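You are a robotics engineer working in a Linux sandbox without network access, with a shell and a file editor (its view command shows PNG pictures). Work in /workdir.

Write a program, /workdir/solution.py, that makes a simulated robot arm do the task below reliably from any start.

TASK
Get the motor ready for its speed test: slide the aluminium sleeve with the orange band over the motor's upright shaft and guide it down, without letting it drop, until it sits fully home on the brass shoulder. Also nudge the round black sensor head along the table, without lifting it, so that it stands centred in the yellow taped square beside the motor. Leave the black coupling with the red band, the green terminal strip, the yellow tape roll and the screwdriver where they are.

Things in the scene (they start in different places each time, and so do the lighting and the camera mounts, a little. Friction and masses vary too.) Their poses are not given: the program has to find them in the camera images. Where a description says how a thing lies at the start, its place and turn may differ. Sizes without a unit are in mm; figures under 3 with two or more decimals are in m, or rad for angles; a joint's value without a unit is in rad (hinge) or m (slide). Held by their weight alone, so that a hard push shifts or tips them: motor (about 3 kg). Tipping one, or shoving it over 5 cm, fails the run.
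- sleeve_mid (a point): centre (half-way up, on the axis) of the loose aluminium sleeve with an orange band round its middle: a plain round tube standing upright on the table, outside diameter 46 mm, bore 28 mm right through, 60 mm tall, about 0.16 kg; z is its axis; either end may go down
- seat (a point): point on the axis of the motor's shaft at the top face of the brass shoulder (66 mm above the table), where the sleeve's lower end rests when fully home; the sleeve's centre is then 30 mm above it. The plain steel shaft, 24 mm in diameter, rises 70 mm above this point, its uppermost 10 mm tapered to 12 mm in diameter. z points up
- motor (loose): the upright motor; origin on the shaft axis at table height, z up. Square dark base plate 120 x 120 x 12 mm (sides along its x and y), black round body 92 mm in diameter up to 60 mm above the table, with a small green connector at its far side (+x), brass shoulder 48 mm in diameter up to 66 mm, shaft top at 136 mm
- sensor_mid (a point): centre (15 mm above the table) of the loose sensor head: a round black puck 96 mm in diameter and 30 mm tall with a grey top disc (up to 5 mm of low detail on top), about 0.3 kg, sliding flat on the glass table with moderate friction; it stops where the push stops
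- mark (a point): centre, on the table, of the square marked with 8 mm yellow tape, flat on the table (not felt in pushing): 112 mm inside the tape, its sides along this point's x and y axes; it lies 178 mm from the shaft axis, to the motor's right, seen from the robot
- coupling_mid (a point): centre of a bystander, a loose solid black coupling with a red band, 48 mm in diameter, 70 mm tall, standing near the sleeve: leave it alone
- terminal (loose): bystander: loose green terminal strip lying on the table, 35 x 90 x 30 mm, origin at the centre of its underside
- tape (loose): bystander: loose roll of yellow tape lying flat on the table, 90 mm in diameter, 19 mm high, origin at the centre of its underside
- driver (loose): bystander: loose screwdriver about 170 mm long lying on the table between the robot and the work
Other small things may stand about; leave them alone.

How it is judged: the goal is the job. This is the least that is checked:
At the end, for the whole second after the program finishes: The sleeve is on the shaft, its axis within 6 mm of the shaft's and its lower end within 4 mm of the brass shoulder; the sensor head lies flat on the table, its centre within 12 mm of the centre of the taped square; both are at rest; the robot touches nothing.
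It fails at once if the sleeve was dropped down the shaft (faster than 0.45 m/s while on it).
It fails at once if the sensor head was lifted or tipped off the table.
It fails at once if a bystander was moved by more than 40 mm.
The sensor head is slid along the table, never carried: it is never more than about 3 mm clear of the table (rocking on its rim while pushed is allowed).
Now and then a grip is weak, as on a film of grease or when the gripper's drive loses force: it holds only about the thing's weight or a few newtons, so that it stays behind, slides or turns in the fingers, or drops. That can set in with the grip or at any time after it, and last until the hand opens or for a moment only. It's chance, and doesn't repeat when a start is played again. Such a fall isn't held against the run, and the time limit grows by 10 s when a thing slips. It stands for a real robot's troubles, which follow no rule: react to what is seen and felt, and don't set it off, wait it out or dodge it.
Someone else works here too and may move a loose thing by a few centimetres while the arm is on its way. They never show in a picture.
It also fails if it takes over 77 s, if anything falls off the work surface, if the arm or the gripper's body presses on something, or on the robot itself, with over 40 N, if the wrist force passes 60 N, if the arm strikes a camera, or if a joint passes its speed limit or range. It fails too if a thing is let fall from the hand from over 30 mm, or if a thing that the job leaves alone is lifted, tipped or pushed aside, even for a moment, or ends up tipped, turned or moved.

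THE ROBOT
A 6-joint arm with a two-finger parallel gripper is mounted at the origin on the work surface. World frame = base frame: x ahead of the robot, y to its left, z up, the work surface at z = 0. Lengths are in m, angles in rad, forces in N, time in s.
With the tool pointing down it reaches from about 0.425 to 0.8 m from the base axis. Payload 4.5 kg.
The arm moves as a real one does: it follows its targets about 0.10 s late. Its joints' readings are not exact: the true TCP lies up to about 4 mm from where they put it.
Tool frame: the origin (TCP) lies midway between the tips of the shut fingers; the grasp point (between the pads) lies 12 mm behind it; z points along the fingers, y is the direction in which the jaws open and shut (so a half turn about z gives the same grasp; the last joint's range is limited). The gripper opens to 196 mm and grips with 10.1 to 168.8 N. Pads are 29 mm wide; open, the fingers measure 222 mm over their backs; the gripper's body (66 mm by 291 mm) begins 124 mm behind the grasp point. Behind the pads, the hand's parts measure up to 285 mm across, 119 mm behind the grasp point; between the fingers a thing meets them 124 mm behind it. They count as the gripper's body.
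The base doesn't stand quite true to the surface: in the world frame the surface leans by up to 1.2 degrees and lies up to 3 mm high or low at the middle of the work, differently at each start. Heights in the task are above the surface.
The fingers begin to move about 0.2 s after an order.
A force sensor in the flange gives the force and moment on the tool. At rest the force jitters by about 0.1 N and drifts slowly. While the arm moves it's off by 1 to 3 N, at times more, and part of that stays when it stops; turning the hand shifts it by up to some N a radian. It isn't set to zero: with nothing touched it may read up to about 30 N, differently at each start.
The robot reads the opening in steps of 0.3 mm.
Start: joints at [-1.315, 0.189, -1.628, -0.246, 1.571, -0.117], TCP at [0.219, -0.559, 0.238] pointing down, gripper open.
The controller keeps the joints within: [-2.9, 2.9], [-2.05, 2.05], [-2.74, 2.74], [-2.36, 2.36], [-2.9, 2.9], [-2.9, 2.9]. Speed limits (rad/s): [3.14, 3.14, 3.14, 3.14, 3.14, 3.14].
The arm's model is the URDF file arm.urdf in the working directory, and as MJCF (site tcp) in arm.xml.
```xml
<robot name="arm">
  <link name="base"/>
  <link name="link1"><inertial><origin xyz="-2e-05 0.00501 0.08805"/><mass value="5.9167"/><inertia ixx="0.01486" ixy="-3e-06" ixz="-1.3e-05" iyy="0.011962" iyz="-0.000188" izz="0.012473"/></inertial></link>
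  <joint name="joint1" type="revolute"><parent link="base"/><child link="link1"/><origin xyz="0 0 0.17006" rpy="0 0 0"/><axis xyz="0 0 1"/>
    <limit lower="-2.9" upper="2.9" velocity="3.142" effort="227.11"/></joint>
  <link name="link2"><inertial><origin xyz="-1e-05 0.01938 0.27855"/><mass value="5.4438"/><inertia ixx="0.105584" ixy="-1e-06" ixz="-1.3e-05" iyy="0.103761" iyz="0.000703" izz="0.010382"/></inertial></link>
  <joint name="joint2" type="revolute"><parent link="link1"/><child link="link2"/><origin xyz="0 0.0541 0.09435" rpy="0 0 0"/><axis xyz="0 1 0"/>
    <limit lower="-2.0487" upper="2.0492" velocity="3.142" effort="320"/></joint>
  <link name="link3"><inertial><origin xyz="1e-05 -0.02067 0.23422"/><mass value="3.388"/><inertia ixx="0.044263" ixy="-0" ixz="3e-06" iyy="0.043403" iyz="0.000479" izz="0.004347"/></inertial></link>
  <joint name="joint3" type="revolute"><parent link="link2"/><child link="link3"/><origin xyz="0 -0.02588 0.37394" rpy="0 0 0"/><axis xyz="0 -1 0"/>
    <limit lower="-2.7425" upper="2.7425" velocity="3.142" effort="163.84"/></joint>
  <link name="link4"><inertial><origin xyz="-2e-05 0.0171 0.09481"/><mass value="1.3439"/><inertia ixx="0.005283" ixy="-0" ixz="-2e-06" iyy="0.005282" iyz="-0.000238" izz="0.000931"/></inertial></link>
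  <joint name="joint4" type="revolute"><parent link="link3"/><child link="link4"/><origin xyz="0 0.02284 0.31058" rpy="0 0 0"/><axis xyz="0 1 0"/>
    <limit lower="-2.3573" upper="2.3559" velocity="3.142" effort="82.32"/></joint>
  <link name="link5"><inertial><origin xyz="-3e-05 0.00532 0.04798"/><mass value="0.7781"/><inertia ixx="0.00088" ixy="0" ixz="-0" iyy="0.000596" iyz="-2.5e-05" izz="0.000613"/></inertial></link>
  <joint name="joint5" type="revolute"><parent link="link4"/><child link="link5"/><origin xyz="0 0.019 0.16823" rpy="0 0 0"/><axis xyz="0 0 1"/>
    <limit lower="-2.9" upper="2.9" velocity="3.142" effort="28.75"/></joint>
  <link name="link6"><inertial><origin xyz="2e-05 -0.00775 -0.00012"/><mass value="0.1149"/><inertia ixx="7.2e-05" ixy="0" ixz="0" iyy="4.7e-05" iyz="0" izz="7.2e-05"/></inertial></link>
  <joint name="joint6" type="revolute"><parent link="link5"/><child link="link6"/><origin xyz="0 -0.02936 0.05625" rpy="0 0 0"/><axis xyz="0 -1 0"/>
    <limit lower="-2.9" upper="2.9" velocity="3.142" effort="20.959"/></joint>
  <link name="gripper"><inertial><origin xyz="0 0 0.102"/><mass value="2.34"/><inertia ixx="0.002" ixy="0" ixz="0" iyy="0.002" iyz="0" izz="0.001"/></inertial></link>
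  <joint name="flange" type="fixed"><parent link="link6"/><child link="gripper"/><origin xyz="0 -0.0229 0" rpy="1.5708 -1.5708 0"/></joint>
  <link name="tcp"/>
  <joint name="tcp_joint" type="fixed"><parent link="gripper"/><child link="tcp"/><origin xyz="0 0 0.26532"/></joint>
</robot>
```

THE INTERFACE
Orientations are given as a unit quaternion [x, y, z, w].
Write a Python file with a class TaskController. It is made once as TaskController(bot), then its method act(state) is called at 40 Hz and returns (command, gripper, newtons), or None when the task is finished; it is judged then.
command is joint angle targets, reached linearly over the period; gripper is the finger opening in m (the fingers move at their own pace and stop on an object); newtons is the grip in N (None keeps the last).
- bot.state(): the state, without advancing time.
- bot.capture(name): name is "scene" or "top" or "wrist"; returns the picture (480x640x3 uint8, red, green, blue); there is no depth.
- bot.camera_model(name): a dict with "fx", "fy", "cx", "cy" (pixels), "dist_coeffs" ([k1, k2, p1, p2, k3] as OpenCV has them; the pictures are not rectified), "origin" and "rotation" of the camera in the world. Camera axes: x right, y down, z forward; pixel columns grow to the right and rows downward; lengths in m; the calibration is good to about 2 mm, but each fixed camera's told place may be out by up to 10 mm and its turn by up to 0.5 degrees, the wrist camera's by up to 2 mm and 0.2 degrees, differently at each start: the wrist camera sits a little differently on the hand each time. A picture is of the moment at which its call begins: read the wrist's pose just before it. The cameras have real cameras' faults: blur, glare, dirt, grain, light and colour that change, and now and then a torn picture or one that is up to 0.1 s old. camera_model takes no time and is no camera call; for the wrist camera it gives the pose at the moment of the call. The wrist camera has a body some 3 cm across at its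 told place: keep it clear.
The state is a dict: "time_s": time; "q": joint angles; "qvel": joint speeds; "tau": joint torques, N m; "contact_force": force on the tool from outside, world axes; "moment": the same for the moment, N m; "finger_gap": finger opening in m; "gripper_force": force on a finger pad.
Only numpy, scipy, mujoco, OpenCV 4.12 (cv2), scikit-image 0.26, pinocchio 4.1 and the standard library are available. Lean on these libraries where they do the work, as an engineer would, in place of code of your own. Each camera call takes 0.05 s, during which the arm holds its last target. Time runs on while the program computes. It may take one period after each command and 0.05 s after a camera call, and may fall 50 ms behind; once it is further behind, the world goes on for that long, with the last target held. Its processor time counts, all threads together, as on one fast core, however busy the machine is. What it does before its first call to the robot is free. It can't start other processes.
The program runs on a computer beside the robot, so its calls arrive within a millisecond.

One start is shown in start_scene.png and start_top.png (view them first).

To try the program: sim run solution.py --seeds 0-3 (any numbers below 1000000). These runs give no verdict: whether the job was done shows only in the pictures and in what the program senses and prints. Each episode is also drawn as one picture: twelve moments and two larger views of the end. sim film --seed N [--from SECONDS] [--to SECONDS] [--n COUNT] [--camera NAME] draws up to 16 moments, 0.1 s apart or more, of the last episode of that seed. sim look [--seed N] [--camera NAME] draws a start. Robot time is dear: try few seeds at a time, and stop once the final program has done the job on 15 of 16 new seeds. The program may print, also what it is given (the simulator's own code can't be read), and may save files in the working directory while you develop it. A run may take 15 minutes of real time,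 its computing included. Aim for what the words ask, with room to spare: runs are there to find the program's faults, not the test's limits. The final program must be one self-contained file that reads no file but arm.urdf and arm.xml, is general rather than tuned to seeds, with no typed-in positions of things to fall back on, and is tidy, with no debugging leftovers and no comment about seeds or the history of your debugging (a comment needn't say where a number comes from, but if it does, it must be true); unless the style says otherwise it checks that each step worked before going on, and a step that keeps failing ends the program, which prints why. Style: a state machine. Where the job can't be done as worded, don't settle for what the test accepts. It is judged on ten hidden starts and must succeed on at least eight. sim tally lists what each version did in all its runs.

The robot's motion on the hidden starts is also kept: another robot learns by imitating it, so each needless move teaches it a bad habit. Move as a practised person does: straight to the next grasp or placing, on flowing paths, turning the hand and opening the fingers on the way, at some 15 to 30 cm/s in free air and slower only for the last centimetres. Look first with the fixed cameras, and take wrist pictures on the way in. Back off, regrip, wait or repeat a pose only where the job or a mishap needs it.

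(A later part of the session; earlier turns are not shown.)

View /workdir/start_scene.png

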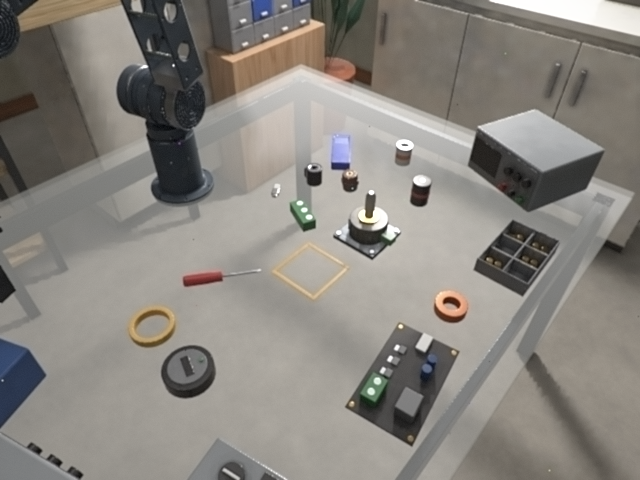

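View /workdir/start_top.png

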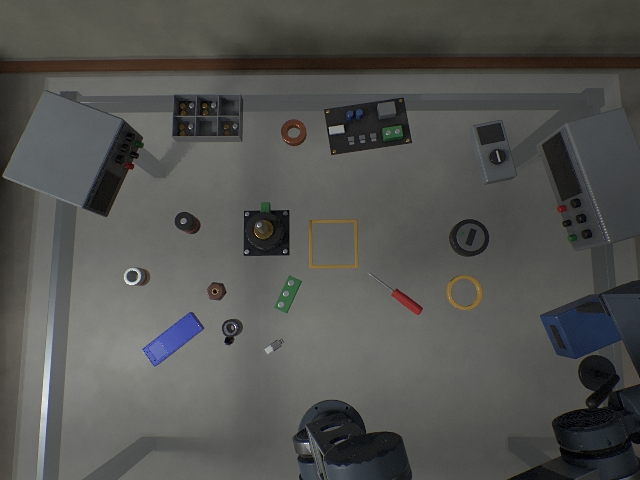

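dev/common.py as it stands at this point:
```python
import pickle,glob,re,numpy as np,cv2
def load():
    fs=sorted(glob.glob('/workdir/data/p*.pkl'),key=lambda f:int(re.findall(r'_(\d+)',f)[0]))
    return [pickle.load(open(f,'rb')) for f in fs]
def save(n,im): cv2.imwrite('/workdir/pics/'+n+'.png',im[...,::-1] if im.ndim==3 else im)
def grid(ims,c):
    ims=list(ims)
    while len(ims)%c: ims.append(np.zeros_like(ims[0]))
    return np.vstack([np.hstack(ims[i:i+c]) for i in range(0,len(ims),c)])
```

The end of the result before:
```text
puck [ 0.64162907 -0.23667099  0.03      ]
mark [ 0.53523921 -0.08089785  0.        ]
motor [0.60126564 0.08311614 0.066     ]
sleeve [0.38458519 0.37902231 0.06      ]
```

```bash
cd /workdir/dev; cat >> ex1.py <<'E'
PLAN=[((.678,-.29,.13,2.17),3,.06,(90,)),((.678,-.29,.055,2.17),1,.06,(20,)),((.57,-.12,.10,2.17),1.5,.06,()),((.56,0,.18,1.6),1.2,.07,()),
((.385,.379,.16,0.3),2.2,.075,(44,)),((.385,.379,.085,0.3),1,.075,()),((.385,.379,.18,0.3),1,.075,()),((.57,.15,.18,0.),1.5,.046,()),((.601,.083,.17,0.),1,.046,())]
E
cd ..; sim run dev/ex1.py --seeds 3; cd dev; python - <<'E'
from common import *
log,pics=pickle.load(open('../data/ex1.pkl','rb'))
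save('a',grid([p[3] for p in pics[:12]],3)); save('b',grid([p[3] for p in pics[12:]],2))
np.set_printoptions(precision=4,suppress=True,linewidth=200)
t=np.array([l[0]['time_s'] for l in log]); q=np.array([l[0]['q'] for l in log]); c=np.array([l[2] for l in log])
for i in range(82,100): print(round(t[i],3),c[i,5].round(4),q[i,5].round(4),log[i][0]['qvel'][[0,5]])
for i in range(0,len(log),10): print(round(t[i],3),(q[i]-c[i])*1e3,log[i][0]['contact_force'],log[i][0]['finger_gap'])
E
```

View /workdir/pics/a.png

View /workdir/pics/b.png

```text
seed 3: ran (18.1 s)
  peaks (forces smoothed over 0.04 s; joint_speed as a share of its limit): {'wrist_N': 5.34, 'joint_speed': 0.55}; upsets: ['sleeve was moved 25 mm at 9.1 s']
seed 3 drawn, picture: /workdir/pics/film_17_3.png
1 run
2.05 -2.1983 -2.0435 [ 0.3797 -1.348 ]
2.075 -2.2281 -2.0769 [ 0.3681 -1.3202]
2.1 -2.257 -2.1096 [ 0.3559 -1.2913]
2.125 -2.2851 -2.1415 [ 0.3448 -1.2604]
2.15 -2.3122 -2.1727 [ 0.3332 -1.2284]
2.175 -2.3383 -2.203 [ 0.3197 -1.1958]
2.2 -2.3635 -2.2325 [ 0.3081 -1.1619]
2.225 -2.3877 -2.2612 [ 0.2958 -1.1263]
2.3 -2.4109 -2.3314 [ 0.1681 -0.5869]
2.325 -2.433 -2.3451 [ 0.1467 -0.5519]
2.35 -2.4541 -2.3604 [ 0.1585 -0.6749]
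2.375 -2.4742 -2.3786 [ 0.1768 -0.7709]
2.4 -2.4931 -2.3984 [ 0.1897 -0.8034]
2.425 -2.5111 -2.4186 [ 0.1942 -0.8044]
2.45 -2.5279 -2.4386 [ 0.1947 -0.7925]
2.475 -2.5437 -2.4582 [ 0.19   -0.7724]
2.5 -2.5585 -2.4772 [ 0.1832 -0.7445]
2.525 -2.5721 -2.4954 [ 0.1738 -0.7115]
0.0 [-0.0273  0.6099  1.4277  1.7218  0.042  -0.008 ] [2.6491 0.167  0.5944] 0.1965
0.25 [-4.8365  1.5307  3.8407  2.5682 -0.0021 12.8665] [1.6713 0.1735 0.388 ] 0.191784
0.5 [-17.3125   2.5903   9.9134   7.6489  -0.0001  48.5952] [ 1.1959 -1.5947  0.4905] 0.13964600000000002
0.75 [-34.0463   1.2991  15.257   14.1704  -0.0139  94.6257] [ 1.259  -0.2909  0.4563] 0.08410200000000001
1.0 [-50.3604  -7.4432  13.2556  19.1271   0.0087 137.5045] [ 0.8631 -0.0859  0.3845] 0.06026000000000001
1.25 [-61.5741 -21.0328   1.5425  20.4923   0.019  169.2695] [ 0.408  -0.545   0.5738] 0.059998
1.5 [-64.1448 -35.7012 -18.7949  16.6019   0.0222 185.5717] [-0.2505 -0.4545 -0.7176] 0.059998
1.75 [-57.7307 -45.5393 -37.3703   7.8478   0.0102 183.4987] [ 1.3569 -1.3133  1.1987] 0.059998
2.0 [-45.3519 -46.6124 -48.1595  -1.7157   0.0339 161.4942] [ 0.3695 -0.659   0.9321] 0.059998
2.3 [-19.3326 -25.924  -31.3051  -6.6192   0.4699  79.4606] [ 4.6634  0.6851 -0.9102] 0.059998
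2.55 [-16.8596 -25.0886 -32.0106  -8.5118   0.4168  71.9879] [ 0.9193 -1.6893  0.4272] 0.059998
2.8 [ -5.6986 -10.5004 -13.7015  -4.5954   0.4209  26.6853] [ 1.5338 -2.3268 -0.2438] 0.059998
3.05 [-0.3602 -1.2964 -1.4646 -0.743   0.4235  1.9098] [ 1.3424 -1.688   0.0675] 0.059998
3.3 [-0.14   -0.2443 -0.1707 -0.157   0.1307  0.0003] [ 1.365  -2.1289  0.0401] 0.059998
3.6 [-0.0156 -5.2319  8.7971 13.8214  0.024  -0.0162] [ 0.8012 -1.7401  0.9871] 0.059998
3.85 [  0.012  -18.2098  21.529   39.1592   0.0257  -0.0125] [ 0.831  -1.9552  1.0601] 0.059998
4.15 [  0.0101 -18.2586  14.8512  32.7409   0.0386  -0.0188] [ 1.7601 -1.9408 -0.2977] 0.059998
4.4 [ 0.0263 -2.9836  2.0031  5.8795  0.0384 -0.0056] [ 1.2251 -1.885  -0.0442] 0.059998
4.65 [ 0.0397 -0.2194  0.2987 -0.1022  0.0364 -0.016 ] [ 1.1148 -1.646   0.8913] 0.059998
4.95 [-1.6477  5.6368  8.3496  2.8247 -0.1305 -1.766 ] [ 0.801  -2.0124  1.3144] 0.059998
5.2 [-10.8674  34.5223  50.3275  17.1514  -0.1879 -11.1945] [ 1.9698 -3.2002 -0.3435] 0.059998
5.45 [-21.2401  57.4445  79.191   22.7238  -0.1951 -21.67  ] [ 2.6072 -3.0136  0.5395] 0.059998
5.7 [-25.3755  57.705   70.6216  13.5786  -0.1837 -26.1198] [ 1.0937 -0.8196  0.6851] 0.059998
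5.95 [-17.8845  35.876   38.8086   3.3158  -0.1678 -18.9363] [ 1.5582 -1.1229  0.2111] 0.059998
6.2 [-4.0356  7.9374  7.9706  0.1802 -0.1609 -4.6946] [ 0.9877 -1.7325  0.4961] 0.059998
6.45 [-0.2122  0.3523  0.1965 -0.0216 -0.1621 -0.1829] [ 1.4733 -1.9785  0.3435] 0.059998
6.75 [-1.9081  2.2395  0.063  -2.2245 -0.177  -7.0293] [ 1.8716 -1.6896  0.0917] 0.059998
7.0 [-20.6533  23.0426  -2.3306 -25.3784  -0.1975 -79.7944] [ 1.8431 -3.313  -0.3392] 0.06943
7.25 [ -36.5704   34.1383  -12.8547  -45.9473   -0.2104 -138.8738] [ 1.4463 -2.3421 -0.2836] 0.069954
7.5 [ -29.8304   21.3993  -17.309   -38.5154   -0.1455 -112.0598] [ 2.2258 -0.9326  0.6293] 0.069954
7.75 [ -7.2986   4.1784  -6.32   -10.7677  -0.1667 -28.8672] [ 0.7135 -0.2826  0.3408] 0.069954
8.0 [-0.0845  0.0052 -0.9092 -0.534  -0.1604 -0.5157] [ 1.024  -1.5184 -0.0359] 0.069954
8.3 [-1.1858  0.6961  0.7435  0.1423 -0.197  -3.1215] [ 0.9736 -1.8907  0.0085] 0.069954
8.55 [-15.1974   9.4822  13.6632   4.4626  -0.2101 -44.643 ] [ 1.6869 -2.7636 -0.2287] 0.07467000000000001
8.8 [ -39.4855   20.0305   27.5386    7.7384   -0.2174 -113.2271] [ 1.2082 -2.4476  0.2942] 0.07493200000000001
9.05 [ -65.0432   20.3129   28.952     8.8074   -0.2057 -177.3092] [ 1.6074 -1.0932 -0.5123] 0.07493200000000001
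9.35 [ -54.5154    2.9999    8.9608    6.3395    1.6105 -142.6773] [-2.0371  4.6228 -0.0619] 0.07493200000000001
9.6 [ -77.5471  -13.8454   -4.8035    7.2747    0.1254 -199.409 ] [ 1.2407 -0.8714  1.9611] 0.07493200000000001
9.85 [ -55.9319  -21.4277  -16.5338    4.5097    0.1399 -147.2486] [ 1.0416 -0.391   0.5379] 0.07493200000000001
10.1 [-27.3426 -15.0348 -12.8007   1.9503   0.1566 -74.465 ] [1.4578 1.035  0.0199] 0.07493200000000001
10.35 [ -4.9526  -4.8657  -3.598    0.9717   0.145  -14.5588] [ 0.6088  0.0706 -0.1449] 0.07493200000000001
10.6 [-0.1685 -0.7658 -0.3612  0.2985  0.0938 -0.195 ] [ 1.0652 -0.0084  0.2449] 0.07493200000000001
10.9 [-0.1524 -1.7966  2.3276  4.1113  0.1559  0.0313] [ 0.9618 -0.6586 -0.067 ] 0.07493200000000001
11.15 [  0.0152 -19.3667  23.3069  40.9497   0.1278   0.0268] [ 1.4386 -0.7357  1.298 ] 0.07493200000000001
11.4 [  0.0059 -30.8475  26.7049  57.1207   0.1346   0.0232] [ 1.2248  0.2787 -0.2796] 0.07493200000000001
11.65 [  0.035  -14.0158   9.6423  24.5184   0.1318   0.0353] [ 1.5936 -0.2278 -0.623 ] 0.07493200000000001
11.9 [-0.0095 -0.2508  0.4466  0.583   0.1213  0.0087] [ 1.1437 -0.2313  0.0532] 0.07493200000000001
12.2 [ 0.0106  0.6342 -0.3664 -1.3118  0.1415  0.038 ] [ 0.9651 -0.0473  0.0881] 0.07493200000000001
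12.45 [  0.0196  27.3707 -19.4621 -43.7506   0.1268   0.0344] [ 1.3506 -0.1535 -1.8884] 0.07493200000000001
12.7 [  0.0282  37.5174 -37.941  -73.9495   0.1181   0.0234] [ 1.1059  0.4807 -1.0682] 0.07493200000000001
12.95 [  0.0486  16.7648 -24.1981 -41.2088   0.1399   0.0217] [2.134  0.2596 0.5818] 0.07493200000000001
13.2 [-0.0017  0.9989 -1.4177 -2.3279  0.1094  0.03  ] [ 1.1823 -0.0081  0.3685] 0.07493200000000001
13.45 [ 0.0148  0.3935 -0.3823 -0.0911  0.1294  0.016 ] [ 1.0365  0.0031 -0.4759] 0.07493200000000001
13.75 [19.5926  2.2012  3.1553  0.345   0.1801  9.3185] [-0.8196  0.6466  0.5695] 0.070216
14.0 [57.7062  0.1338  0.9007  0.6881  0.1414 26.1194] [-0.7221  2.0465  0.5309] 0.046374000000000005
14.25 [ 76.8589 -18.0664 -18.8992  -2.3118   0.1452  33.2113] [ 0.2559  1.0518 -0.3775] 0.04611200000000001
14.5 [ 60.7287 -29.8508 -33.815   -5.6859  -0.382   23.4479] [1.7024 0.0351 0.2263] 0.04611200000000001
14.75 [ 26.0755 -19.0798 -22.2276  -4.6888  -0.6562   9.1182] [ 2.1916 -0.1739 -0.0545] 0.04611200000000001
15.0 [ 1.8221 -2.2125 -2.2071 -0.4961 -0.6785  0.8014] [ 1.4586 -0.3864 -0.1106] 0.04611200000000001
15.25 [ 0.3888 -0.3397 -0.209   0.0073 -0.5872  0.0505] [0.9831 0.2584 0.2965] 0.04611200000000001
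15.55 [ 7.8145 -2.9421 -1.4817  1.8172  0.0468  7.566 ] [ 1.0874  0.9271 -0.0992] 0.04611200000000001
15.8 [ 23.7813 -10.327   -6.2787   4.6911   0.167   23.499 ] [1.1869 0.8221 0.4545] 0.04611200000000001
16.05 [ 19.839  -10.4235  -7.8317   2.9565   0.1032  20.1817] [ 1.2767 -0.1657 -0.61  ] 0.04611200000000001
16.3 [ 3.0469 -1.7915 -1.5541  0.4847  0.1366  3.5086] [ 1.8757 -0.5449  0.5434] 0.04611200000000001
16.55 [ 0.1212 -0.0748 -0.017   0.0184  0.123  -0.0033] [1.1697 0.2701 0.2585] 0.04611200000000001
```

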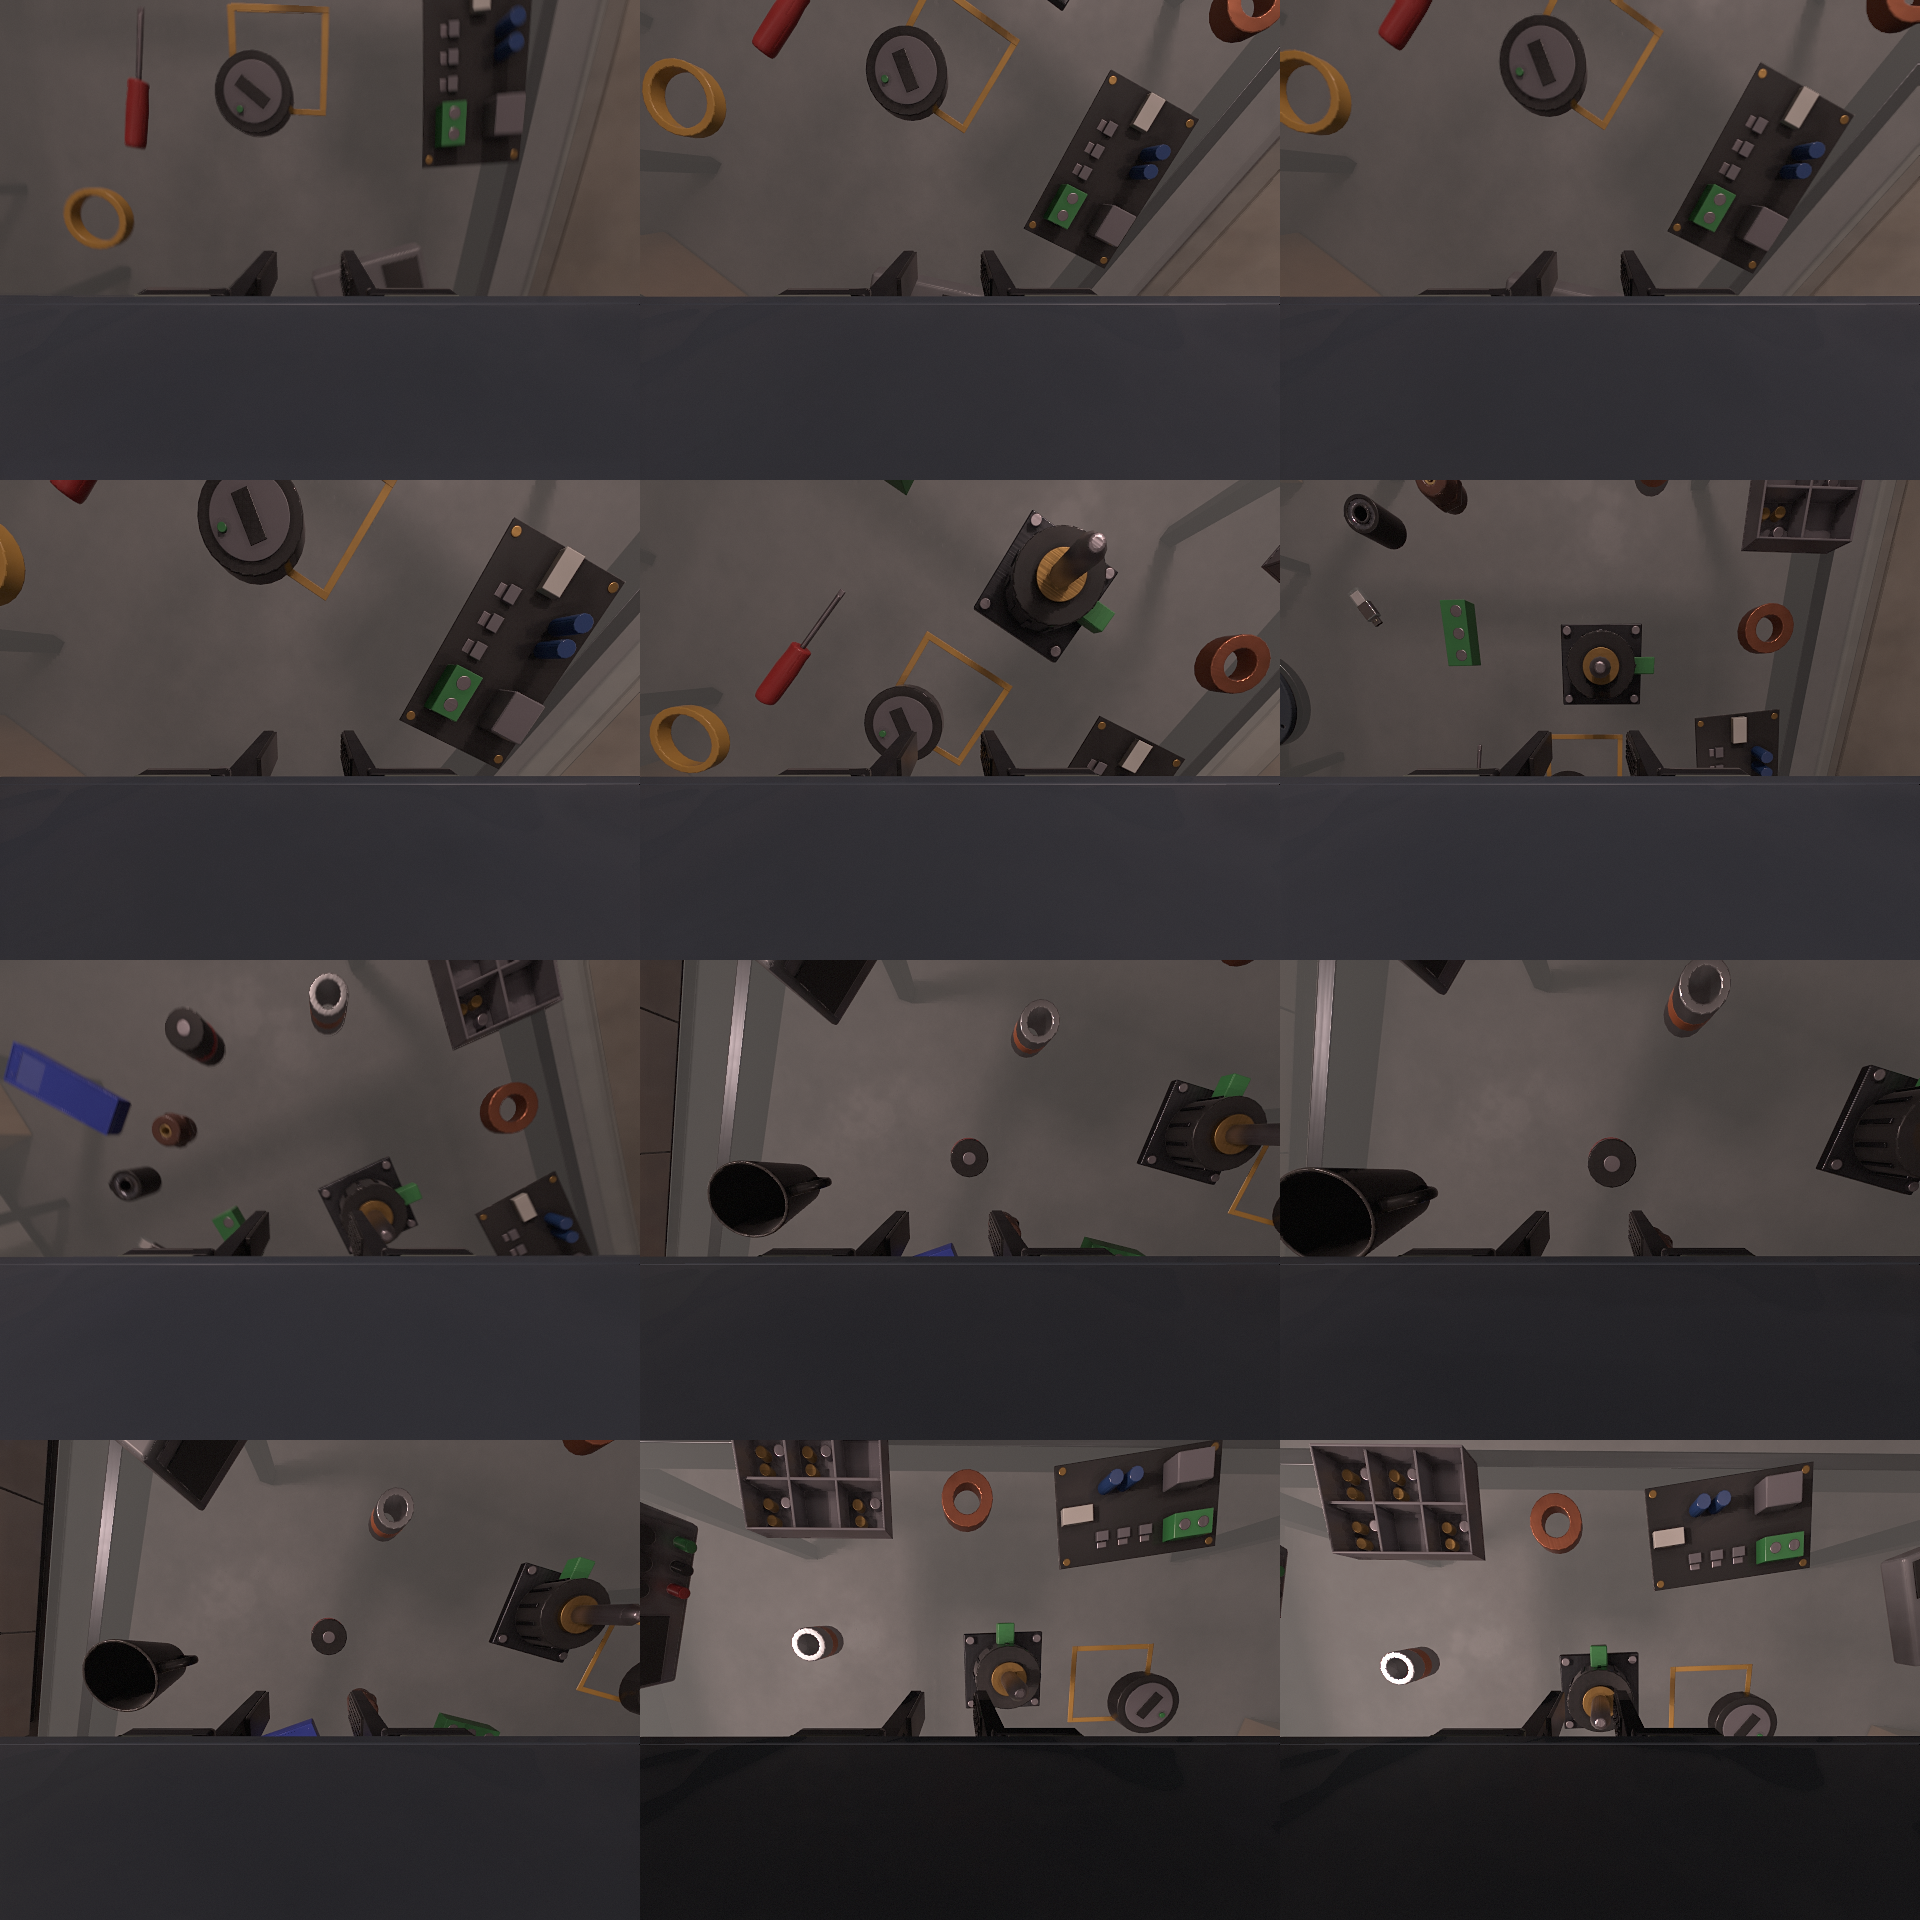

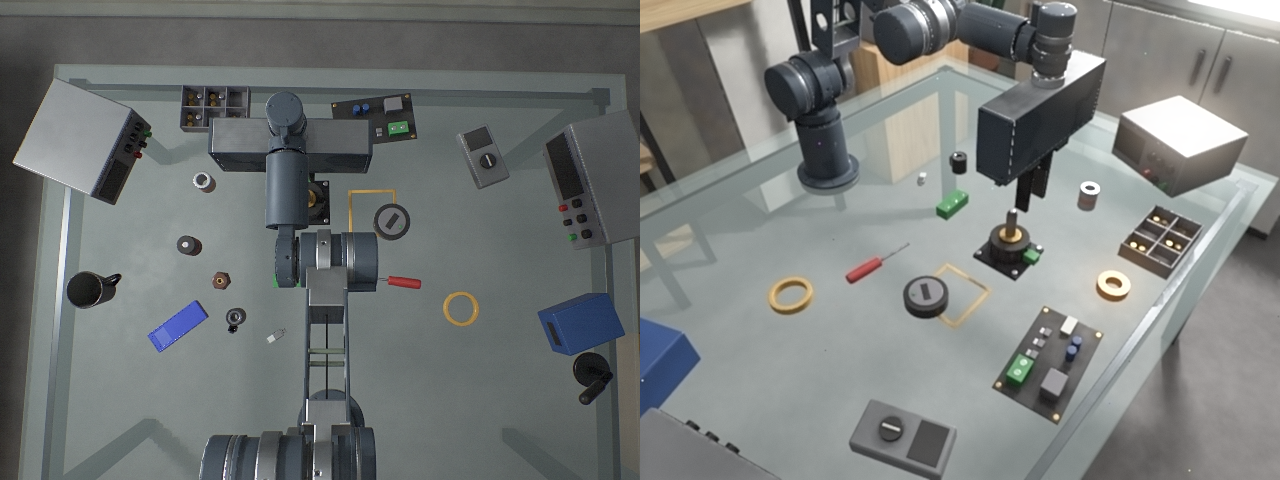

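```bash
cd /workdir/dev; python - <<'E'
from common import *
log,pics=pickle.load(open('../data/ex1.pkl','rb'))
def c(i,x,y,r=60): 
    im=pics[i][3][max(0,y-r):max(0,y-r)+2*r,x-r:x+r]; return cv2.resize(cv2.convertScaleAbs(im,alpha=1.5),(480,480),interpolation=cv2.INTER_CUBIC)
save('a',grid([c(8,420,40,45),c(7,395,65,45),c(11,125,225,45),c(6,328,45,45),c(2,262,65),c(4,262,240),c(4,410,100,90),c(5,320,185),c(11,320,255),c(10,365,230),c(8,310,260,90),c(13,385,195,60)],4))
E
```

View /workdir/pics/a.png

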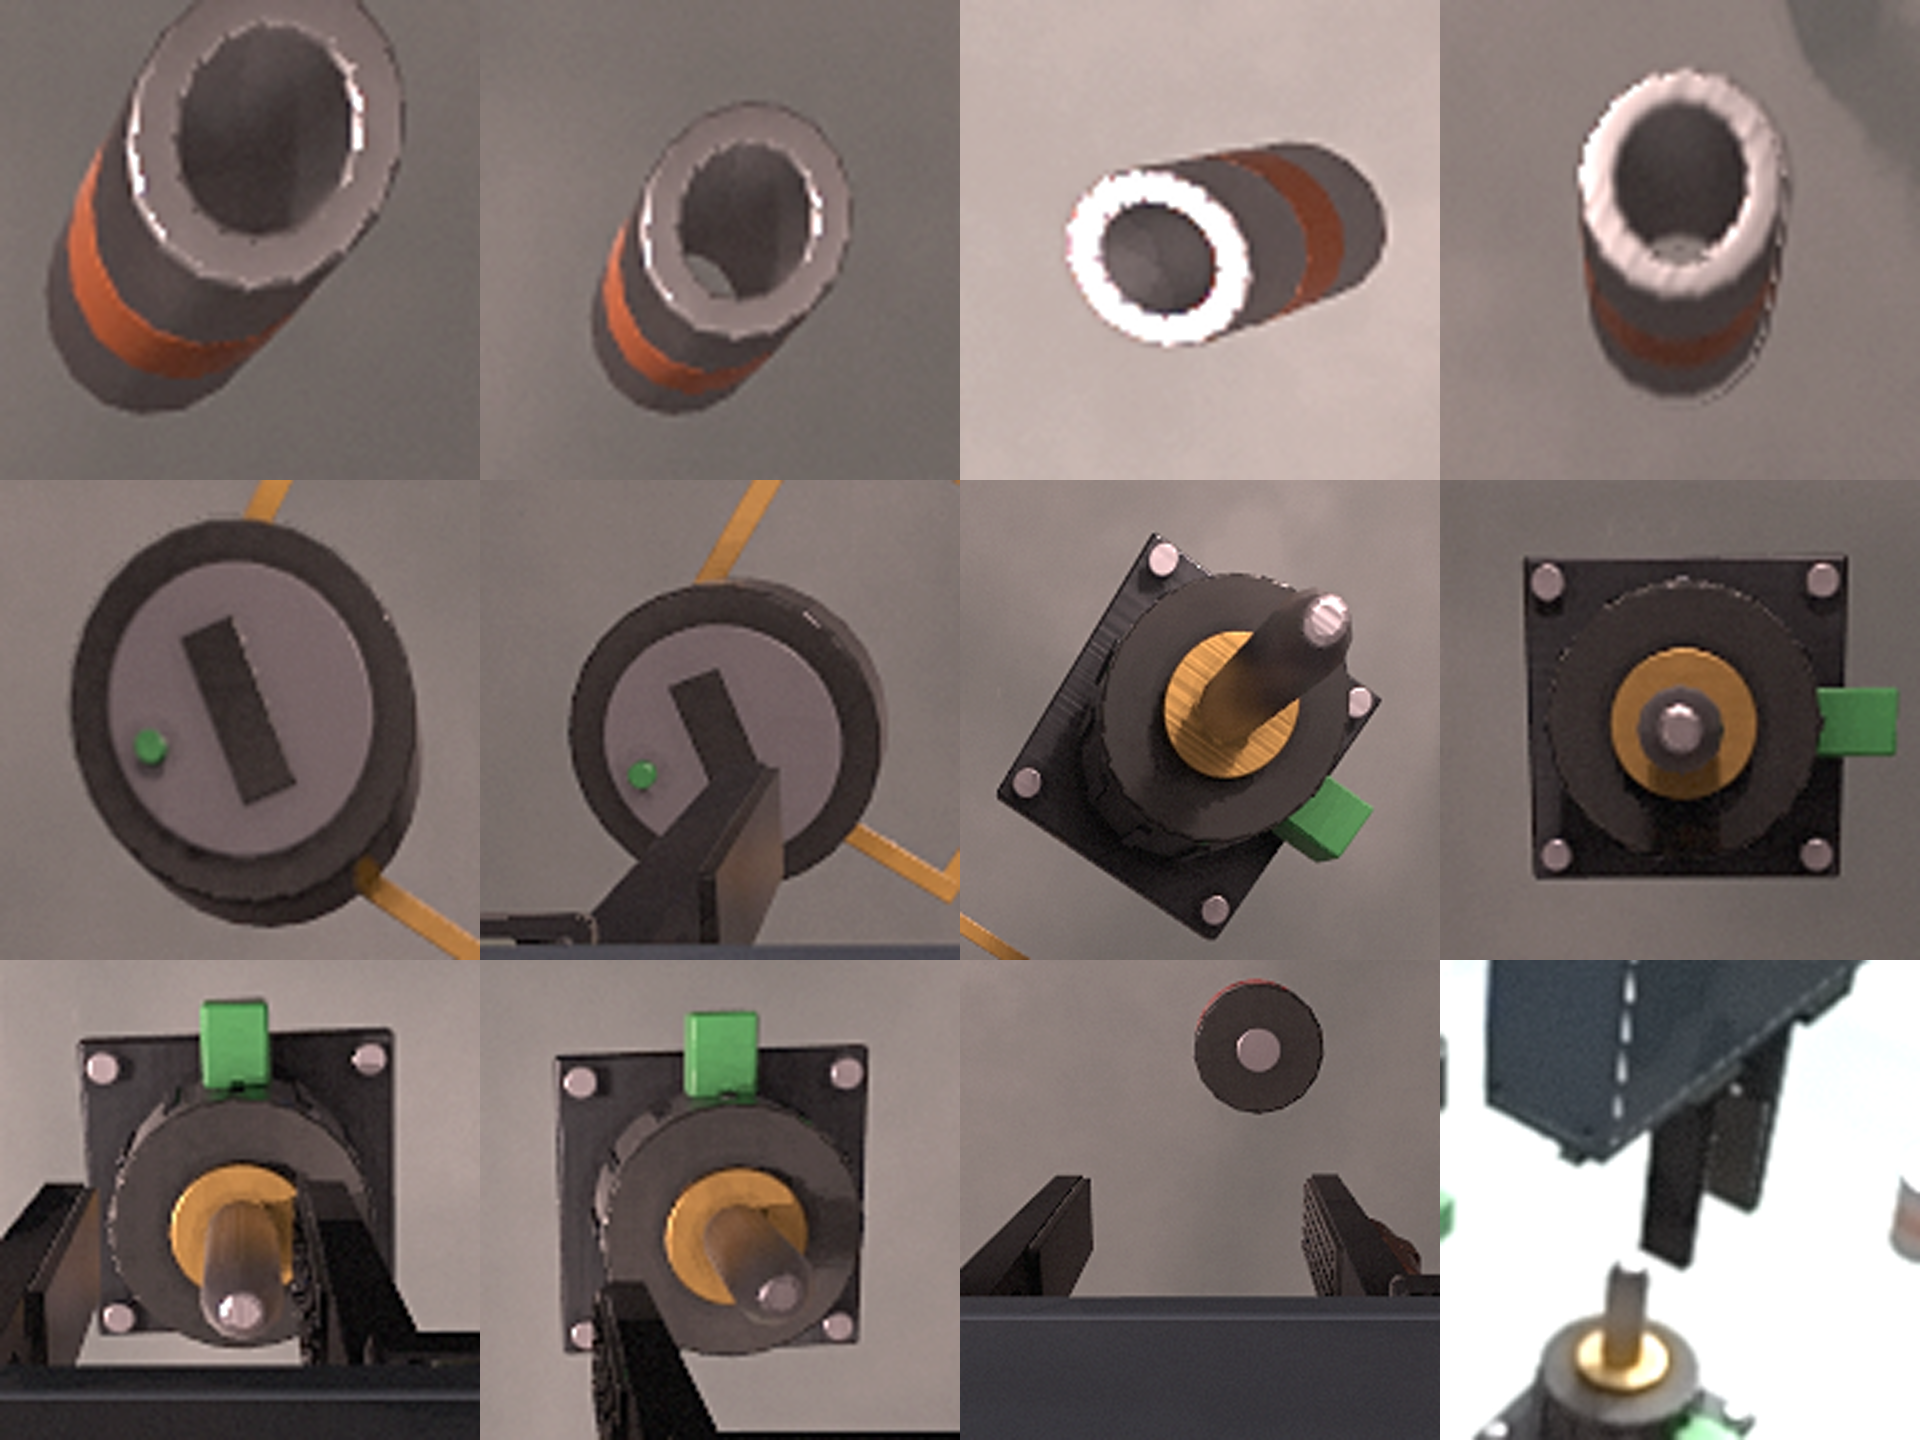

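```bash
cd /workdir/dev; cat > part_vision.py <<'E'
"""Get the motor ready: push the sensor head into its square, then fit the sleeve on the shaft.

The fixed cameras give the layout; the wrist camera refines each thing on the way in by fitting
a model of its edges.  A state machine (TaskController) does the job and checks every step.
Lengths are in m, angles in rad, forces in N.
"""
from collections import deque, namedtuple

import cv2
import mujoco
import numpy as np
from scipy import ndimage
from scipy.spatial.transform import Rotation

cv2.setNumThreads(1)

# Sizes of the things and of the hand.
SLEEVE_R, BORE_R, SLEEVE_H, BAND_HALF = 0.023, 0.014, 0.060, 0.008
PUCK_R, PUCK_H, DISC_R = 0.048, 0.030, 0.038
SEAT_R, SEAT_H, SHAFT_R, SHAFT_H = 0.024, 0.066, 0.012, 0.136
BODY_R, BODY_H, PLATE_HALF, PLATE_H = 0.046, 0.060, 0.060, 0.012
MARK_HALF, TAPE_W, MARK_FROM_SHAFT = 0.056, 0.008, 0.178
PAD_HALF, FINGER_T, FINGER_LEN, HAND_HALF = 0.0145, 0.013, 0.131, (0.033, 0.146)
HAND_ROW = 290                  # the gripper's body fills the wrist picture below this row
REACH = (0.33, 0.85)            # distances from the base axis at which things are looked for

UP = np.array([0.0, 0.0, 1.0])


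def unit(v):
    return v / max(np.linalg.norm(v), 1e-9)


def heading(angle):
    return np.array([np.cos(angle), np.sin(angle), 0.0])


def turn_z(angle):
    return Rotation.from_rotvec(angle * UP).as_matrix()


# ---------------------------------------------------------------------------- edge models
# An edge set is an array of rows (point, normal, channel); the normal points to the side on
# which the channel is higher.  A model maps the camera's place in the thing's frame to the
# edges seen from there.

RED, WARM = 0, 1                # channels: red, and red minus blue


def ring(radius, z, outward, channel, count=48):
    a = (np.arange(count) + 0.5) * 2 * np.pi / count
    n = np.c_[np.cos(a), np.sin(a), np.zeros(count)]
    return np.c_[radius * n + z * UP, outward * n, np.full(count, channel)]


def square(half, z, outward, channel, count=16):
    along = np.linspace(-0.85, 0.85, count)[:, None] * half
    sides = []
    for a in np.arange(4) * np.pi / 2:
        points = half * heading(a) + along * heading(a + np.pi / 2) + z * UP
        sides.append(np.c_[points, np.tile(outward * heading(a), (count, 1)), np.full(count, channel)])
    return np.vstack(sides)


def outline(top_edges, eye):
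    """Outline of a dark prism on the table: walls that face the eye end at their foot."""
    edges = top_edges.copy()
    edges[np.sum((eye - edges[:, :3]) * edges[:, 3:6], axis=1) > 0, 2] = 0.0
    return edges


def not_behind(edges, eye, radius, top):
    """The edges that an upright cylinder on the thing's axis doesn't hide."""
    p = edges[:, :3]
    ray = (eye - p)[:, :2] * ((top - p[:, 2]) / (eye[2] - p[:, 2]))[:, None]
    s = np.clip(-np.sum(p[:, :2] * ray, axis=1) / (np.sum(ray * ray, axis=1) + 1e-12), 0, 1)
    return edges[np.linalg.norm(p[:, :2] + s[:, None] * ray, axis=1) > radius]


PUCK_DISC, PUCK_RIM = ring(DISC_R, PUCK_H + 0.001, -1, RED), ring(PUCK_R, PUCK_H, 1, RED)
SLEEVE_END = np.vstack([ring(BORE_R, SLEEVE_H, 1, RED), ring(SLEEVE_R, SLEEVE_H, -1, RED)])
SLEEVE_BAND = np.vstack([ring(SLEEVE_R, SLEEVE_H / 2 + s * BAND_HALF, 1, WARM) for s in (-1, 1)])
MARK_TAPE = np.vstack([square(MARK_HALF, 0, 1, WARM), square(MARK_HALF + TAPE_W, 0, -1, WARM)])
MOTOR_BRASS = np.vstack([ring(SEAT_R, SEAT_H, -1, channel, 32) for channel in (RED, WARM)])
MOTOR_PLATE = square(PLATE_HALF, PLATE_H, 1, RED, 20)


def puck_edges(eye):
    return np.vstack([PUCK_DISC, outline(PUCK_RIM, eye)])


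def sleeve_edges(eye):
    sight = eye - SLEEVE_BAND[:, :3]
    facing = np.sum(sight * SLEEVE_BAND[:, 3:6], axis=1) > 0.15 * np.linalg.norm(sight, axis=1)
    band = SLEEVE_BAND[facing]
    band[:, 3:6] = np.sign(SLEEVE_H / 2 - band[:, 2:3]) * UP
    return np.vstack([SLEEVE_END, band])


def mark_edges(eye):
    return MARK_TAPE


def motor_edges(eye):
    plate = not_behind(outline(MOTOR_PLATE, eye), eye, BODY_R + 0.002, BODY_H)
    return not_behind(np.vstack([MOTOR_BRASS, plate]), eye, SHAFT_R + 0.002, SHAFT_H)


# `flat` are edges at one height, by which a thing is searched for; `edges` is its full model.
Shape = namedtuple("Shape", "flat edges")
PUCK = Shape(np.vstack([PUCK_DISC, PUCK_RIM]), puck_edges)
SLEEVE = Shape(SLEEVE_END, sleeve_edges)
MARK = Shape(MARK_TAPE, mark_edges)
MOTOR = Shape(MOTOR_BRASS, motor_edges)

# A fitted pose: place of the middle of the underside, turn, and the share of edges found.
Fit = namedtuple("Fit", "place turn quality")


# ---------------------------------------------------------------------------- pictures

class View:
    """One picture with its camera, and the measurements that can be made in it."""

    _undistort_maps = {}

    def __init__(self, picture, camera):
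        k = np.array([[camera["fx"], 0, camera["cx"]], [0, camera["fy"], camera["cy"]], [0, 0, 1]])
        distortion = np.asarray(camera["dist_coeffs"], float)
        if distortion.any():
            key = k.tobytes() + distortion.tobytes()
            if key not in self._undistort_maps:
                self._undistort_maps[key] = cv2.initUndistortRectifyMap(
                    k, distortion, None, k, picture.shape[1::-1], cv2.CV_16SC2)
            picture = cv2.remap(picture, *self._undistort_maps[key], cv2.INTER_LINEAR)
        self.eye = np.array(camera["origin"], float)
        self.focal = camera["fx"]
        self.matrix = k @ Rotation.from_quat(camera["rotation"]).as_matrix().T
        level = max(float(np.median(picture[120:280:4, 120:520:4])), 20.0)
        self.rgb = cv2.GaussianBlur(picture.astype(np.float32), (3, 3), 0.7) * np.float32(1 / level)
        self.channels = cv2.transform(self.rgb, np.float32([[1, 0, 0], [1, 0, -1]]))
        self.clear = np.zeros(picture.shape[:2], np.uint8)
        self.clear[4:-4, 4:-4] = 1

    def project(self, points):
        h = (points - self.eye) @ self.matrix.T
        return h[..., :2] / np.maximum(h[..., 2:], 1e-3)

    def cover(self, points):
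        """Ignore the part of the picture behind the convex body with these corners."""
        hull = cv2.convexHull(np.round(self.project(points)).astype(np.int32))
        cv2.fillConvexPoly(self.clear, hull, 0)
        cv2.polylines(self.clear, [hull], True, 0, 5)

    def sample(self, image, pixels):
        pixels = np.atleast_2d(pixels).astype(np.float32).reshape(-1, pixels.shape[-2], 2)
        return cv2.remap(image, pixels, None, cv2.INTER_LINEAR)

    def sees(self, points):
        return self.sample(self.clear, np.round(self.project(points)))[0] > 0

    def plan(self, image, corner, shape, step, z):
        """The picture laid on the level plane at height z: rows run along x, columns along y."""
        origin = np.r_[corner[:2], z] - self.eye
        warp = self.matrix @ np.c_[[0, step, 0], [step, 0, 0], origin]
        return cv2.warpPerspective(image, warp, tuple(shape[::-1]),
                                   flags=cv2.INTER_LINEAR | cv2.WARP_INVERSE_MAP)

    def search(self, edges, centre, reach, yaws=(0.0,), count=1):
        """Best matches (score, place, yaw) of level edges within `reach` of `centre`."""
        z = centre[2] + edges[0, 2]
        step = max(0.0015, 0.8 * (self.eye[2] - z) / self.focal)
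        half = int(np.linalg.norm(edges[:, :2], axis=1).max() / step) + 2
        cells = (np.broadcast_to(reach, 2) / step).astype(int)
        corner, shape = centre[:2] - (cells + half) * step, 2 * (cells + half) + 1
        plan = cv2.GaussianBlur(self.plan(self.channels, corner, shape, step, z), (0, 0), 0.7)
        clear = cv2.erode(self.plan(self.clear, corner, shape, step, z), np.ones((3, 3)))
        fields = {}
        for channel in np.unique(edges[:, 6]).astype(int):
            gradient = np.dstack([cv2.Sobel(plan[..., channel], -1, *d) for d in ((0, 1), (1, 0))])
            size = cv2.magnitude(gradient[..., 0], gradient[..., 1])
            fields[channel] = gradient * (clear / (size + 0.25))[..., None]
        best = np.full(2 * cells + 1, -1.0, np.float32)
        best_yaw = np.zeros(best.shape)
        for yaw in yaws:
            turn = turn_z(yaw)[:2, :2]
            at = np.round(edges[:, :2] @ turn.T / step).astype(int) + half
            score = np.zeros_like(best)
            for channel, field in fields.items():
                mine = edges[:, 6] == channel
                template = np.zeros((2 * half + 1, 2 * half + 1, 2), np.float32)
                np.add.at(template, tuple(at[mine].T), edges[mine, 3:5] @ turn.T / len(edges))
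                score += cv2.matchTemplate(field, template, cv2.TM_CCORR)
            best_yaw[score > best] = yaw
            best = np.maximum(best, score)
        matches = []
        for _ in range(count):
            cell = np.unravel_index(best.argmax(), best.shape)
            place = centre + np.r_[(np.array(cell) - cells) * step, 0]
            matches.append((float(best[cell]), place, float(best_yaw[cell])))
            cv2.circle(best, (int(cell[1]), int(cell[0])), int(0.02 / step), -1.0, -1)
        return matches

    def find_edges(self, points, normals, channels, width):
        """Look across each projected edge for the steepest rise of its channel."""
        pixels = self.project(points)
        along = self.project(points + 1e-4 * self.tangents) - pixels
        across = along[:, ::-1] * [1, -1] / np.linalg.norm(along, axis=1, keepdims=True)
        across *= np.sign(np.sum(across * (self.project(points + 1e-4 * normals) - pixels), axis=1))[:, None]
        offsets = np.arange(-width - 1, width + 1.1, 0.5)
        line = pixels[:, None] + offsets[:, None] * across[:, None]
        rows = np.arange(len(points))
        profile = self.sample(self.channels, line)[rows, :, channels]
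        rise = profile[:, 2:] - profile[:, :-2]
        peak = rise[:, 1:-1].argmax(axis=1) + 1
        before, top, after = (rise[rows, peak + i] for i in (-1, 0, 1))
        shift = offsets[peak + 1] + 0.25 * np.clip((after - before) / (2 * top - before - after + 1e-6), -1, 1)
        seen = self.sample(self.clear, np.round(line)).all(axis=1)
        found = seen & (top > 0.025) & (top >= before) & (top >= after)
        return pixels + shift[:, None] * across, across, found, seen

    def fit(self, shape, place, turn, spread, widths=(5, 3, 2)):
        """Fit a model's pose to the picture; `spread` is the prior on the shift along and the
        turn about each world axis."""
        prior = 1 / np.square(np.r_[spread, 0.3])
        change = np.zeros(7)                        # shift, turn, bright sides' bloom in pixels
        for width in widths:
            now = Rotation.from_rotvec(change[3:6]).as_matrix() @ turn
            edges = shape.edges(now.T @ (self.eye - place - change[:3]))
            radial = edges[:, :3] * [1, 1, 0]
            level = np.where(edges[:, 5:6] == 0, edges[:, 3:6], radial / np.linalg.norm(radial, axis=1)[:, None])
            self.tangents = np.cross(UP, level) @ now.T
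            pixels, across, found, seen = self.find_edges(
                edges[:, :3] @ now.T + place + change[:3], edges[:, 3:6] @ now.T, edges[:, 6].astype(int), width)
            if found.sum() < 20:
                return Fit(place, turn, 0.0)
            for _ in range(4):
                arms = edges[:, :3] @ (Rotation.from_rotvec(change[3:6]).as_matrix() @ turn).T
                h = (arms + place + change[:3] - self.eye) @ self.matrix.T
                at = h[:, :2] / h[:, 2:]
                miss = np.sum((pixels - at) * across, axis=1) + change[6]
                pull = (across @ self.matrix[:2] - np.sum(across * at, axis=1)[:, None] * self.matrix[2]) / h[:, 2:]
                jacobian = np.c_[pull, np.cross(arms, pull), -np.ones(len(pull))]
                weighted = jacobian.T * (found / (1 + (miss / (0.25 * width)) ** 2) ** 2)
                change += np.linalg.solve(weighted @ jacobian + np.diag(prior), weighted @ miss - prior * change)
        quality = np.sum(found & (np.abs(miss) < 0.8)) / max(seen.sum(), 0.5 * len(edges))
        return Fit(place + change[:3], Rotation.from_rotvec(change[3:6]).as_matrix() @ turn, quality)
E
cat > t1.py <<'E'
from part_vision import *
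from common import *
import time
np.set_printoptions(precision=3,suppress=True,linewidth=200)
D=load()
for d in D:
    t=time.process_time()
    v=View(d['top'][1][0],d['top'][0]); c=np.array([.55,0,0]); s=''
    for n,S in [('puck',PUCK),('slv',SLEEVE),('mot',MOTOR)]:
        m=v.search(S.flat,c,(.3,.6),count=3)
        s+=f'{n} {m[0][1][:2]} '+' '.join('%.2f'%x[0] for x in m)
        if n!='mot': s+=' q '+' '.join('%.2f'%v.fit(S,x[1],np.eye(3),[.01,.01,.002,1e-4,1e-4,1e-4],(2,1.5)).quality for x in m)
        s+=' | '
    k=v.search(MARK.flat,m[0][1]+[0,-.14,0],(.15,.07),np.radians(np.arange(-45,45,4)))[0]
    y=v.search(MOTOR_PLATE,m[0][1],.008,np.radians(np.arange(-45,45,4)))[0]
    print(s,'%.2f %.3f %.2f plate %.2f %.2f'%(k[0],np.linalg.norm(k[1]-m[0][1]),k[2],y[0],y[2]),'%.2f'%(time.process_time()-t))
E
OMP_NUM_THREADS=1 python t1.py
```

```text
puck [ 0.529 -0.138] 0.74 0.28 0.25 q 0.64 0.00 0.27 | slv [0.578 0.2  ] 0.66 0.65 0.46 q 0.66 0.79 0.38 | mot [0.578 0.199] 0.66 0.37 0.37 |  0.82 0.176 0.19 plate 0.74 0.19 0.16
puck [ 0.536 -0.201] 0.76 0.24 0.24 q 0.60 0.36 0.24 | slv [0.516 0.395] 0.87 0.55 0.41 q 0.80 0.57 0.30 | mot [0.554 0.152] 0.64 0.42 0.31 |  0.82 0.179 -0.23 plate 0.70 -0.23 0.15
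puck [ 0.65  -0.177] 0.76 0.31 0.28 q 0.81 0.41 0.28 | slv [0.493 0.268] 0.78 0.64 0.41 q 0.80 0.58 0.33 | mot [0.6   0.109] 0.75 0.41 0.35 |  0.84 0.178 -0.23 plate 0.79 -0.23 0.14
puck [ 0.643 -0.236] 0.71 0.34 0.26 q 0.52 0.42 0.19 | slv [0.386 0.384] 0.89 0.68 0.39 q 0.79 0.56 0.38 | mot [0.602 0.085] 0.72 0.47 0.33 |  0.84 0.178 -0.23 plate 0.79 -0.23 0.15
puck [ 0.458 -0.325] 0.65 0.27 0.24 q 0.50 0.24 0.26 | slv [0.628 0.247] 0.83 0.61 0.41 q 0.81 0.59 0.30 | mot [0.54  0.137] 0.74 0.45 0.39 |  0.82 0.177 -0.09 plate 0.80 -0.09 0.15
puck [ 0.521 -0.155] 0.81 0.33 0.29 q 0.65 0.36 0.28 | slv [0.627 0.321] 0.82 0.64 0.42 q 0.78 0.52 0.32 | mot [0.57 0.07] 0.75 0.41 0.36 |  0.62 0.179 0.05 plate 0.77 0.05 0.15
puck [ 0.544 -0.138] 0.79 0.30 0.28 q 0.68 0.32 0.35 | slv [0.512 0.348] 0.70 0.58 0.48 q 0.78 0.46 0.34 | mot [0.566 0.142] 0.71 0.38 0.35 |  0.83 0.179 -0.02 plate 0.81 -0.09 0.14
puck [ 0.554 -0.277] 0.73 0.33 0.26 q 0.59 0.35 0.26 | slv [0.481 0.377] 0.87 0.59 0.41 q 0.83 0.54 0.31 | mot [0.524 0.071] 0.77 0.40 0.34 |  0.84 0.177 -0.16 plate 0.84 -0.16 0.15
puck [ 0.486 -0.295] 0.78 0.32 0.30 q 0.67 0.29 0.26 | slv [0.598 0.326] 0.73 0.57 0.45 q 0.83 0.67 0.34 | mot [0.496 0.108] 0.80 0.34 0.33 |  0.85 0.180 0.12 plate 0.82 0.12 0.14
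puck [ 0.506 -0.224] 0.76 0.27 0.26 q 0.70 0.44 0.23 | slv [0.542 0.393] 0.77 0.65 0.41 q 0.80 0.61 0.45 | mot [0.532 0.246] 0.71 0.42 0.38 |  0.82 0.181 0.12 plate 0.78 0.12 0.15
puck [ 0.475 -0.194] 0.79 0.33 0.29 q 0.59 0.29 0.26 | slv [0.399 0.444] 0.89 0.62 0.37 q 0.80 0.74 0.36 | mot [0.56  0.036] 0.79 0.59 0.33 |  0.66 0.177 -0.16 plate 0.81 -0.16 0.14
puck [ 0.463 -0.282] 0.66 0.30 0.27 q 0.67 0.17 0.25 | slv [0.534 0.292] 0.77 0.52 0.38 q 0.87 0.79 0.28 | mot [0.477 0.05 ] 0.73 0.37 0.35 |  0.71 0.178 -0.23 plate 0.70 -0.23 0.14
puck [ 0.427 -0.205] 0.74 0.30 0.27 q 0.74 0.17 0.28 | slv [0.498 0.466] 0.76 0.63 0.50 q 0.68 0.49 0.45 | mot [0.661 0.113] 0.69 0.46 0.46 |  0.84 0.179 -0.16 plate 0.82 -0.16 0.15
puck [ 0.446 -0.291] 0.73 0.31 0.29 q 0.73 0.32 0.27 | slv [0.479 0.461] 0.92 0.73 0.45 q 0.82 0.69 0.45 | mot [0.631 0.085] 0.76 0.61 0.49 |  0.83 0.180 -0.09 plate 0.73 -0.09 0.14
puck [ 0.515 -0.169] 0.78 0.31 0.29 q 0.68 0.28 0.20 | slv [0.548 0.45 ] 0.88 0.66 0.45 q 0.81 0.76 0.36 | mot [0.528 0.066] 0.82 0.62 0.48 |  0.64 0.178 0.19 plate 0.81 0.19 0.15
puck [ 0.583 -0.377] 0.66 0.36 0.29 q 0.55 0.21 0.30 | slv [0.378 0.477] 0.79 0.71 0.46 q 0.78 0.66 0.35 | mot [0.56  0.107] 0.78 0.47 0.47 |  0.84 0.178 -0.23 plate 0.78 -0.23 0.15
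```

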